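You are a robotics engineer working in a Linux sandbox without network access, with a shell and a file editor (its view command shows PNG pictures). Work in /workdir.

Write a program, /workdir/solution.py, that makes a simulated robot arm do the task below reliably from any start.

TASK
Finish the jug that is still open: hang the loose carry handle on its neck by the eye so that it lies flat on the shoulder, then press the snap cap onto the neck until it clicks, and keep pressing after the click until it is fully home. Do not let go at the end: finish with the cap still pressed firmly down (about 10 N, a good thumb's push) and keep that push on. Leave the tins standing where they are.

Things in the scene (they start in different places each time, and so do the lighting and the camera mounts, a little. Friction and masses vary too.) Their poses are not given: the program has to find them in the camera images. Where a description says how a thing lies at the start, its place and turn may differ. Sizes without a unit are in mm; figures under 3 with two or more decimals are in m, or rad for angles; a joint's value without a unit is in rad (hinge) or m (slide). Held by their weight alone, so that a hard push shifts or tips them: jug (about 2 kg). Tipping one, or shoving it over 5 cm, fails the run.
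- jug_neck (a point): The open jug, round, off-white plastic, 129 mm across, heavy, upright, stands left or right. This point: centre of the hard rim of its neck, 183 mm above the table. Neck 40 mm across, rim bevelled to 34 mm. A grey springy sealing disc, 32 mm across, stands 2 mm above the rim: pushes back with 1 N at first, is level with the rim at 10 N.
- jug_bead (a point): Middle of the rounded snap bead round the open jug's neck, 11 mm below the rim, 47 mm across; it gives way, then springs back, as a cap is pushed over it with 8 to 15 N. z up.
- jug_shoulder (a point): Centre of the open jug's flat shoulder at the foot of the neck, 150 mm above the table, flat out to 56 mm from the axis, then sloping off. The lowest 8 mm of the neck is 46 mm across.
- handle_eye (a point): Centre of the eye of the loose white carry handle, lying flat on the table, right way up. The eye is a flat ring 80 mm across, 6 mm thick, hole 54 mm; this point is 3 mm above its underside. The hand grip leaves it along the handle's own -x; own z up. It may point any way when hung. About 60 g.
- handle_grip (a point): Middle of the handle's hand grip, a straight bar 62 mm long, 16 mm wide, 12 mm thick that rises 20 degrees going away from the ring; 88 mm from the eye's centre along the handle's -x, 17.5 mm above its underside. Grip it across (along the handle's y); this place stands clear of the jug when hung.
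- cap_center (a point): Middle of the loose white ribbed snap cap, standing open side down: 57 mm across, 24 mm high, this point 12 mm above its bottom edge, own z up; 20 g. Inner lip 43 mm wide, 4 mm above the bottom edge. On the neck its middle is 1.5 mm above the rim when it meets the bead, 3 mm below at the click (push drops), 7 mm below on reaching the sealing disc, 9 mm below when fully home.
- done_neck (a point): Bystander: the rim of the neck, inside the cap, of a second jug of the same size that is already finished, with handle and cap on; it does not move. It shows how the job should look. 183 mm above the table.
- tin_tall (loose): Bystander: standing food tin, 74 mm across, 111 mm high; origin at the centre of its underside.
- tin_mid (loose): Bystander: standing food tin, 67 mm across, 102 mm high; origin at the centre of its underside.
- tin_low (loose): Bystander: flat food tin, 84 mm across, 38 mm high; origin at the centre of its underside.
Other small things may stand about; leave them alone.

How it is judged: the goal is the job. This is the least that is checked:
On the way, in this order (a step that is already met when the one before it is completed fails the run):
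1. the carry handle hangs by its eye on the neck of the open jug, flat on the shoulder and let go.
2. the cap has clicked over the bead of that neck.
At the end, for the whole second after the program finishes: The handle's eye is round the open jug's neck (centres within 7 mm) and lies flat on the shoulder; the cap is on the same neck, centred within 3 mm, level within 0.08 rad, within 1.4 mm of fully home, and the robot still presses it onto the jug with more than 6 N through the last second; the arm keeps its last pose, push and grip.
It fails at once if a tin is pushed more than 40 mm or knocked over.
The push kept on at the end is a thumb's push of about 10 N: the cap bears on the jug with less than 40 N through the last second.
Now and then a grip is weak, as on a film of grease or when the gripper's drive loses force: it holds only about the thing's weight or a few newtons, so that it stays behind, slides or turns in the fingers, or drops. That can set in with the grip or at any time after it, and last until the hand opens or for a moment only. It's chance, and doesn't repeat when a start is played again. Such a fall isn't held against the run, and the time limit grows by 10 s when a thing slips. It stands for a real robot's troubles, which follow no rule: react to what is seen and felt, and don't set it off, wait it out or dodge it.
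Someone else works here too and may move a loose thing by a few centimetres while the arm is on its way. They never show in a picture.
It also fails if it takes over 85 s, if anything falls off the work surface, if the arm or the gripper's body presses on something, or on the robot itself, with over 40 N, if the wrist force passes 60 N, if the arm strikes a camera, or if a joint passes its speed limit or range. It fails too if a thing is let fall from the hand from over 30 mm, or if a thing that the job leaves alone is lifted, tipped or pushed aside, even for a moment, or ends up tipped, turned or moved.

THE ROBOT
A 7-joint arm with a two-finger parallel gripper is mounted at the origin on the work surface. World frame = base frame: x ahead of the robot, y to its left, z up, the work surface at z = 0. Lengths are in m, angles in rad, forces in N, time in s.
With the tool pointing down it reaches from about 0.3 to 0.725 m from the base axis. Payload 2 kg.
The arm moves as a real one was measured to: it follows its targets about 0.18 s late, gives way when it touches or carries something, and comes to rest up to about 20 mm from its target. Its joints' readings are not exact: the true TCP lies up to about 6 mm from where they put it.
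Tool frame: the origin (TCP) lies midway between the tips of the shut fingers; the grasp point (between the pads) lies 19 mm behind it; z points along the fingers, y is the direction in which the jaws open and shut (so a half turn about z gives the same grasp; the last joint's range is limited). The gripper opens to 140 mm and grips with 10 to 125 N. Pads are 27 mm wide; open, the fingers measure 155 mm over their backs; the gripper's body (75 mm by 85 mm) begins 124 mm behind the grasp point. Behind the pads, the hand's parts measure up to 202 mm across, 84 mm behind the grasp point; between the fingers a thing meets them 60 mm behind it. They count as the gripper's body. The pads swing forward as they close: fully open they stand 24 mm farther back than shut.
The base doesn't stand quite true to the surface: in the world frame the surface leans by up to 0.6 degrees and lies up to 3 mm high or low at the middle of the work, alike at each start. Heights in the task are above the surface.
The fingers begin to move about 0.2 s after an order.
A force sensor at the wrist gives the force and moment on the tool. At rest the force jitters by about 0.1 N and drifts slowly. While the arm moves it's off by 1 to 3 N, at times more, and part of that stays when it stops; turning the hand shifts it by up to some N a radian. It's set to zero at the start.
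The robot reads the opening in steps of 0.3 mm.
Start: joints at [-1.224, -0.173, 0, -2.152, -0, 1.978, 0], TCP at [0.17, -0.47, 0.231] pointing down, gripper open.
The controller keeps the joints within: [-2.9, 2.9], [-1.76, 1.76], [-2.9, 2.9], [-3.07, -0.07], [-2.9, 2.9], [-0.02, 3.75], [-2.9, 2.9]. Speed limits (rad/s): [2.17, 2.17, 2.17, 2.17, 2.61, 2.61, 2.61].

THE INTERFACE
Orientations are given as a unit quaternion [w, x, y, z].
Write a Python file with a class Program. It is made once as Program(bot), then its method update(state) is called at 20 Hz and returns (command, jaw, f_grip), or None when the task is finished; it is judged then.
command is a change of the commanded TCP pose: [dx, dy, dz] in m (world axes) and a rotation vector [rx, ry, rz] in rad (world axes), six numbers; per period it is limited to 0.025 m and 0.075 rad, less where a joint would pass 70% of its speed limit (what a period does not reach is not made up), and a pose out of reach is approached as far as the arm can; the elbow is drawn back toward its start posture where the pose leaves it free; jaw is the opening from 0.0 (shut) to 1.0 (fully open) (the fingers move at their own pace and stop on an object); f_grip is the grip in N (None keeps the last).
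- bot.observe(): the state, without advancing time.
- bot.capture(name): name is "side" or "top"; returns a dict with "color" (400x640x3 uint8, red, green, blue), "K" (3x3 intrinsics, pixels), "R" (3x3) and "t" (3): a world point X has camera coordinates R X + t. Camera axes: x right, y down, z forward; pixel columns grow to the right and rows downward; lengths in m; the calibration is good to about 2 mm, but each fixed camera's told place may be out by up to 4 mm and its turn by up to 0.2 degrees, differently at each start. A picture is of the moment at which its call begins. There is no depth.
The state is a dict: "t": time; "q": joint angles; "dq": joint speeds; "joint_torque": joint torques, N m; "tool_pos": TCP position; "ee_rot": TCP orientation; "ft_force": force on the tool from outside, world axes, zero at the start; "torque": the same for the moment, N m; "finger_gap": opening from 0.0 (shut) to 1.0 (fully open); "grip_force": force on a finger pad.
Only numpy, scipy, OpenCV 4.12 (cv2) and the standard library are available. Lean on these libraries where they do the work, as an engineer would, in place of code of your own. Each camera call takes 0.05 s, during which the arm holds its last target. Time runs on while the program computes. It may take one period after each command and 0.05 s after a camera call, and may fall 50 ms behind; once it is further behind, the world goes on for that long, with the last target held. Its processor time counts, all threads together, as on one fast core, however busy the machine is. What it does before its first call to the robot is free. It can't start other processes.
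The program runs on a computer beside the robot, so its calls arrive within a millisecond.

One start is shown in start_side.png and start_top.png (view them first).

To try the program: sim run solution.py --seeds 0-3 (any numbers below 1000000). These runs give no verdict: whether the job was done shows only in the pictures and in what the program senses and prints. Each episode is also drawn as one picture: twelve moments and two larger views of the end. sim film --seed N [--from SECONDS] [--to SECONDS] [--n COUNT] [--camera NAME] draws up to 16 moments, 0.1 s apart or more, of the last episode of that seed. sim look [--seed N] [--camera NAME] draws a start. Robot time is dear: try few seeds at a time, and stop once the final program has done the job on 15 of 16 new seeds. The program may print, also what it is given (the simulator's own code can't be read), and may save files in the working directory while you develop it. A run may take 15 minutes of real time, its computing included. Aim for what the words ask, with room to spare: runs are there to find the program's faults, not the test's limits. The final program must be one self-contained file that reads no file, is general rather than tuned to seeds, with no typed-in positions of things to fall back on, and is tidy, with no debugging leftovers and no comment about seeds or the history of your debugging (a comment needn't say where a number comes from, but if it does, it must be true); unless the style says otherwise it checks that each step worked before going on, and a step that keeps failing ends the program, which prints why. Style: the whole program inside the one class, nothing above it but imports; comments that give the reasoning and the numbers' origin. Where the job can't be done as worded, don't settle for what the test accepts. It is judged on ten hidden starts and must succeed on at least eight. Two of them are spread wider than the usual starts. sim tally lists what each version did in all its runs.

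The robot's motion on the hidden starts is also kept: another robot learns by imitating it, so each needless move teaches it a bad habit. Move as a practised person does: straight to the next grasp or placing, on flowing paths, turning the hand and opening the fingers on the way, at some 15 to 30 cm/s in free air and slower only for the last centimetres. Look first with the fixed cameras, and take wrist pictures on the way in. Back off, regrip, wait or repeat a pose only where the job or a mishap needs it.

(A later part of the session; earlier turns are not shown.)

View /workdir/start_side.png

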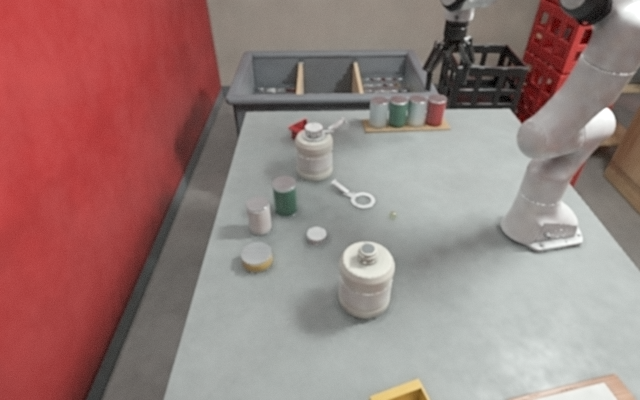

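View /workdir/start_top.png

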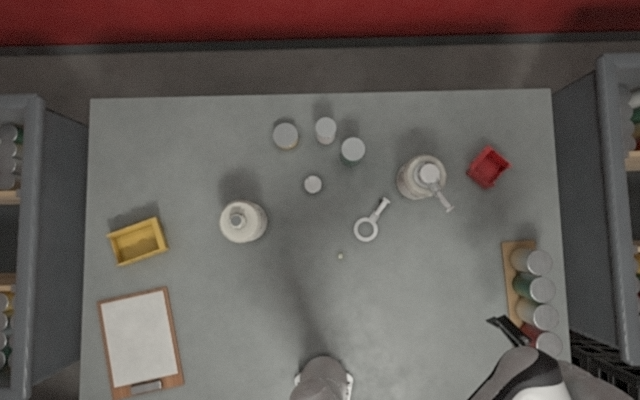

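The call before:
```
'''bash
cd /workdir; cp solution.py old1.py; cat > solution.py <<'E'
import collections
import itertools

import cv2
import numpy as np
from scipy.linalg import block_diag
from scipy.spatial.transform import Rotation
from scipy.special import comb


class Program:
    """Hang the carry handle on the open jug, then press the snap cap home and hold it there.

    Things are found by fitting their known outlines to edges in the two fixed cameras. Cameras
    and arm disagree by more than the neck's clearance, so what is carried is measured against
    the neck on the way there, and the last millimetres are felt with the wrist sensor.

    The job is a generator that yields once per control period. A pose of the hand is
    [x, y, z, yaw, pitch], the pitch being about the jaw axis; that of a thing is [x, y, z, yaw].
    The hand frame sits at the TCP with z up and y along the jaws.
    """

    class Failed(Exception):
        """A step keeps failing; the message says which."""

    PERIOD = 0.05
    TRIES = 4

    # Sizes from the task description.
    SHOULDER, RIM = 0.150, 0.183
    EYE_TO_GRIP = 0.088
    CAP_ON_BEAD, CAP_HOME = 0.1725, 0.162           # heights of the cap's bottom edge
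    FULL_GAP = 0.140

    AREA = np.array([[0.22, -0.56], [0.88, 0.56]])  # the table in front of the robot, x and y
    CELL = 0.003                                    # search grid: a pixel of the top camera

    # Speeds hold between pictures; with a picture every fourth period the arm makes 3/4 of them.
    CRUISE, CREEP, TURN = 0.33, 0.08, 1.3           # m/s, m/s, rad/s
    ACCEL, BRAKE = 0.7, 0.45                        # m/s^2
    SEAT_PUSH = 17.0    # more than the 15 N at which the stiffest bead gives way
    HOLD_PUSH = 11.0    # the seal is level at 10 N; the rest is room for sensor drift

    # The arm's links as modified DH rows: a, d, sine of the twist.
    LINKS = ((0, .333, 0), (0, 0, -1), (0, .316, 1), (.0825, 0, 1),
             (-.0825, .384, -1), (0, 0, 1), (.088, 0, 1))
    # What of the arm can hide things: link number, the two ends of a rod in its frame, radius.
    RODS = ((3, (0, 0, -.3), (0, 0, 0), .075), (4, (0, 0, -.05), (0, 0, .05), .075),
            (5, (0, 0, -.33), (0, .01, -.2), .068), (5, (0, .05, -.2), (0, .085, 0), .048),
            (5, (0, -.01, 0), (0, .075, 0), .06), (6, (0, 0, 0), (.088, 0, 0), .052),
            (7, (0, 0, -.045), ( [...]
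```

```text
575_-372 gap [ 1.7 -5.8] [ 1.6 -6.1] tins [[0.78, 0.16], [0.8, 0.04], [0.76, -0.16]]
    handle [] [2, 0, 0, 1, 1, 1] 7
    eye [ 0.1 -1.2 -0.1] bias [-3.1 11.6 -0.5] top [1.0, 0.94, 1.0, 1.0, 0.98, 0.9]
    hung no 0.46 yes [0.22, 0.8, 0.26, 0.73, 0.99, 0.82, 1.0, 0.6, 1.0, 0.42, 1.0, 0.05, 1.0, 0.05, 1.0, 0.11]
    cap [] [3, 2, 2, 2, 2, 2] 6
    CAP err [-0.8 -0.2 -0.4] bias [-3.1 11.3 -0.6] [ 3.5 -0.1 -1. ]
461_361 gap [-9.  -2.8] [-5.2 -1.6] tins [[0.75, -0.1], [0.74, 0.03], [0.77, 0.15]]
    handle [] [2, 1, 2, 2, 2, 2] 6
    eye [-2.5 -0.1  1.5] bias [-2.4  2.6 -1.5] top [0.81, 0.91, 0.93, 0.92, 0.94, 0.89]
    hung no 0.62 yes [0.63, 0.96, 0.33, 0.96, 0.29, 0.96, 0.91, 0.96, 0.94, 0.97, 0.93, 0.96, 0.93, 0.97, 0.93]
    cap [] [3, 2, 1, 3, 2, 1] 6
    CAP err [-0.5  0.8  0.5] bias [-2.3  2.5 -1.7] [-5.9  0.  -2.9]
544_362 gap [1.3 2.6] [1.5 2.9] tins [[0.75, 0.12], [0.79, -0.14], [0.81, -0.01]]
    handle [(2.4, 'top', [17.0, -9.0, -0.0, 6.0])] [2, 3, 3, 2, 4, 4] 7
    eye [-0.3 -0.1  3.5] bias [-2.   3.6  0.9] top [1.0, 1.0, 1.0, 1.0, 0.96, 0.73]
    hung no 0.37 yes [0.29, 1.0, 0.37, 1.0, 0.05, 0.99, 0.15, 0.99, 1.0, 1.0, 1.0, 1.0, 1.0, 1.0, 1.0]
    cap [] [1, 1, 1, 1, 1, 2] 6
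    CAP err [ 1.   1.8 -3. ] bias [-2.   3.6  0.9] [ 0.9 -0.  -5.3]
537_-219 gap [-1.  -1.2] [-1.2 -1.3] tins [[0.75, 0.17], [0.83, -0.18], [0.8, -0.01]]
    handle [(2.5, 'side', [-13.0, 22.0, 0.0, 8.0])] [3, 1, 25, 2, 1, 1] 5
    eye [-0.8 -0.6 -0.2] bias [-2.3  2.6  0.2] top [0.7, 0.85, 0.9, 0.92, 1.0, 0.83]
    hung no 0.31 yes [0.19, 0.78, 0.15, 0.76, 0.32, 0.74, 0.98, 0.44, 1.0, 0.28, 1.0, 0.22, 1.0, 0.23]
    cap [] [2, 1, 1, 1, 1, 1] 5
    CAP err [-2.3  1.3 -0. ] bias [-2.3  2.5  0.3] [ 0.3 -0.  -3.6]
483_364 gap [1.1 0.1] [0.9 0.6] tins [[0.74, 0.16], [0.77, -0.16], [0.78, 0.01]]
    handle [] [0, 1, 0, 0, 0, 1] 6
    eye [-0.6  0.4  1.2] bias [-4.8  0.1 -0.8] top [0.45, 0.83, 0.95, 0.78, 1.0, 0.86]
    hung no 0.34 yes [0.55, 0.96, 0.26, 0.97, 0.16, 0.96, 0.11, 0.97, 0.96, 0.96, 0.97, 0.97, 0.97, 0.97, 0.98]
    cap [] [7, 8, 25, 6, 25, 13] 5
    CAP err [0.1 1.7 0.5] bias [-4.4  0.  -0.9] [ 3.1 -0.  -4.7]
527_402 gap [1.2 1.1] [2.6 4.4] tins [[0.76, 0.12], [0.82, -0.14], [0.76, 0.02]]
    handle [] [1, 1, 1, 0, 0, 0] 6
    eye [ 0.1 -0.9  1.8] bias [-4.3  2.2 -0.6] top [0.88, 0.83, 0.91, 0.85, 0.9, 0.95]
    hung no 0.31 yes [0.29, 0.95, 0.46, 0.96, 0.15, 0.95, 0.17, 0.97, 0.98, 0.98, 0.98, 0.98, 0.98, 0.98]
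    cap [] [2, 2, 1, 2, 2, 1] 5
    CAP err [0.2 0.6 1.8] bias [-4.4  2.  -0.6] [ 5.3 -0.1 -3.8]
434_-332 gap [2.4 0.7] [2.6 0.6] tins [[0.76, -0.13], [0.79, 0.12], [0.76, -0.03]]
    handle [] [1, 1, 1, 1, 1, 1] 5
    eye [-0.4  0.1 -0. ] bias [-1.1  4.1  0.2] top [0.93, 0.9, 0.92, 0.9, 0.9, 0.81]
    hung no 0.5 yes [0.22, 0.87, 0.3, 0.86, 0.02, 0.88, 1.0, 0.75, 1.0, 0.75, 1.0, 0.7, 1.0, 0.76, 1.0]
    cap [] [1, 1, 1, 1, 1, 1] 6
    CAP err [-0.2 -0.  -0.8] bias [-1.2  4.1  0.3] [-2.9 -0.1 -5. ]
487_-291 gap [ 0.7 -0.2] [ 1.1 -0.6] tins [[0.78, -0.15], [0.74, 0.02], [0.77, 0.2]]
    handle [] [2, 2, 1, 2, 1, 1] 6
    eye [ 1.2 -0.8 -2.4] bias [-5.1  8.3 -0.1] top [0.96, 0.93, 0.96, 0.97, 1.0, 0.82]
    hung no 0.64 yes [0.23, 0.74, 0.19, 0.73, 0.37, 0.75, 1.0, 0.76, 1.0, 0.77, 1.0, 0.52, 0.99]
    cap [] [1, 1, 1, 2, 2, 1] 5
674_-206 gap [-1.4  6.5] [-1.1  6. ] tins [[0.78, -0.13], [0.81, -0.02], [0.77, 0.12]]
    handle [(1.9, 'top', [-19.0, -11.0, -0.0, -8.0])] [0, 1, 0, 0, 0, 0] 6
    eye [-2.2  6.8  5.4] bias [ 0.2 11.1 -1.3] top [0.51, 0.39, 0.34, 0.32, 0.39, 0.57]
    hung no 0.49 yes [0.36, 0.58, 0.27, 0.51, 0.98, 0.76, 0.98, 0.81, 0.99, 0.73, 0.99, 0.66, 0.99]
    cap [] [1, 2, 25, 25, 25, 2] 5
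    CAP err [-2.2  2.4 -1.8] bias [ 0.3 10.9 -1.6] [ 3.2  0.  -2.7]
412_416 gap [-3.9 -6.2] [-2.9 -4.6] tins [[0.76, -0.15], [0.77, -0.01], [0.76, 0.16]]
    handle [(2.9, 'side', [8.0, 11.0, 0.0, 53.0])] [0, 0, 0, 1, 0, 0] 5
    eye [-0.7 -0.2  2.8] bias [-5.5 -3.1 -0.3] top [0.94, 0.77, 0.92, 1.0, 1.0, 0.96]
    hung no 0.28 yes [0.93, 0.92, 0.39, 0.9, 0.14, 0.9, 1.0, 0.84, 1.0, 0.68, 1.0, 0.56, 1.0, 0.61, 1.0, 0.89, 1.0, 0.98, 1.0, 0.99]
    cap [] [25, 25, 25, 25, 25, 25] 5
    CAP err [-3.4  1.5  4.9] bias [-5.6 -3.3 -0.4] [-1.2  0.1 -3.2]
556_194 gap [-1.9  4.1] [-1.5  5. ] tins [[0.8, 0.14], [0.79, 0.02], [0.77, -0.13]]
    handle [] [0, 0, 0, 0, 0, 0] 6
    eye [-0.6 -0.1  0.9] bias [-4.   4.   0.1] top [0.36, 0.53, 0.62, 0.61, 0.67, 0.57]
    hung no 0.35 yes [0.34, 0.89, 0.3, 0.9, 0.67, 0.91, 0.86, 0.9, 0.13, 0.91, 0.17, 0.9, 0.15]
    cap [] [1, 1, 1, 2, 1, 1] 5
    CAP err [-0.5  1.1  2.1] bias [-4.   3.7 -0. ] [ 3.2 -0.1 -2.6]
```

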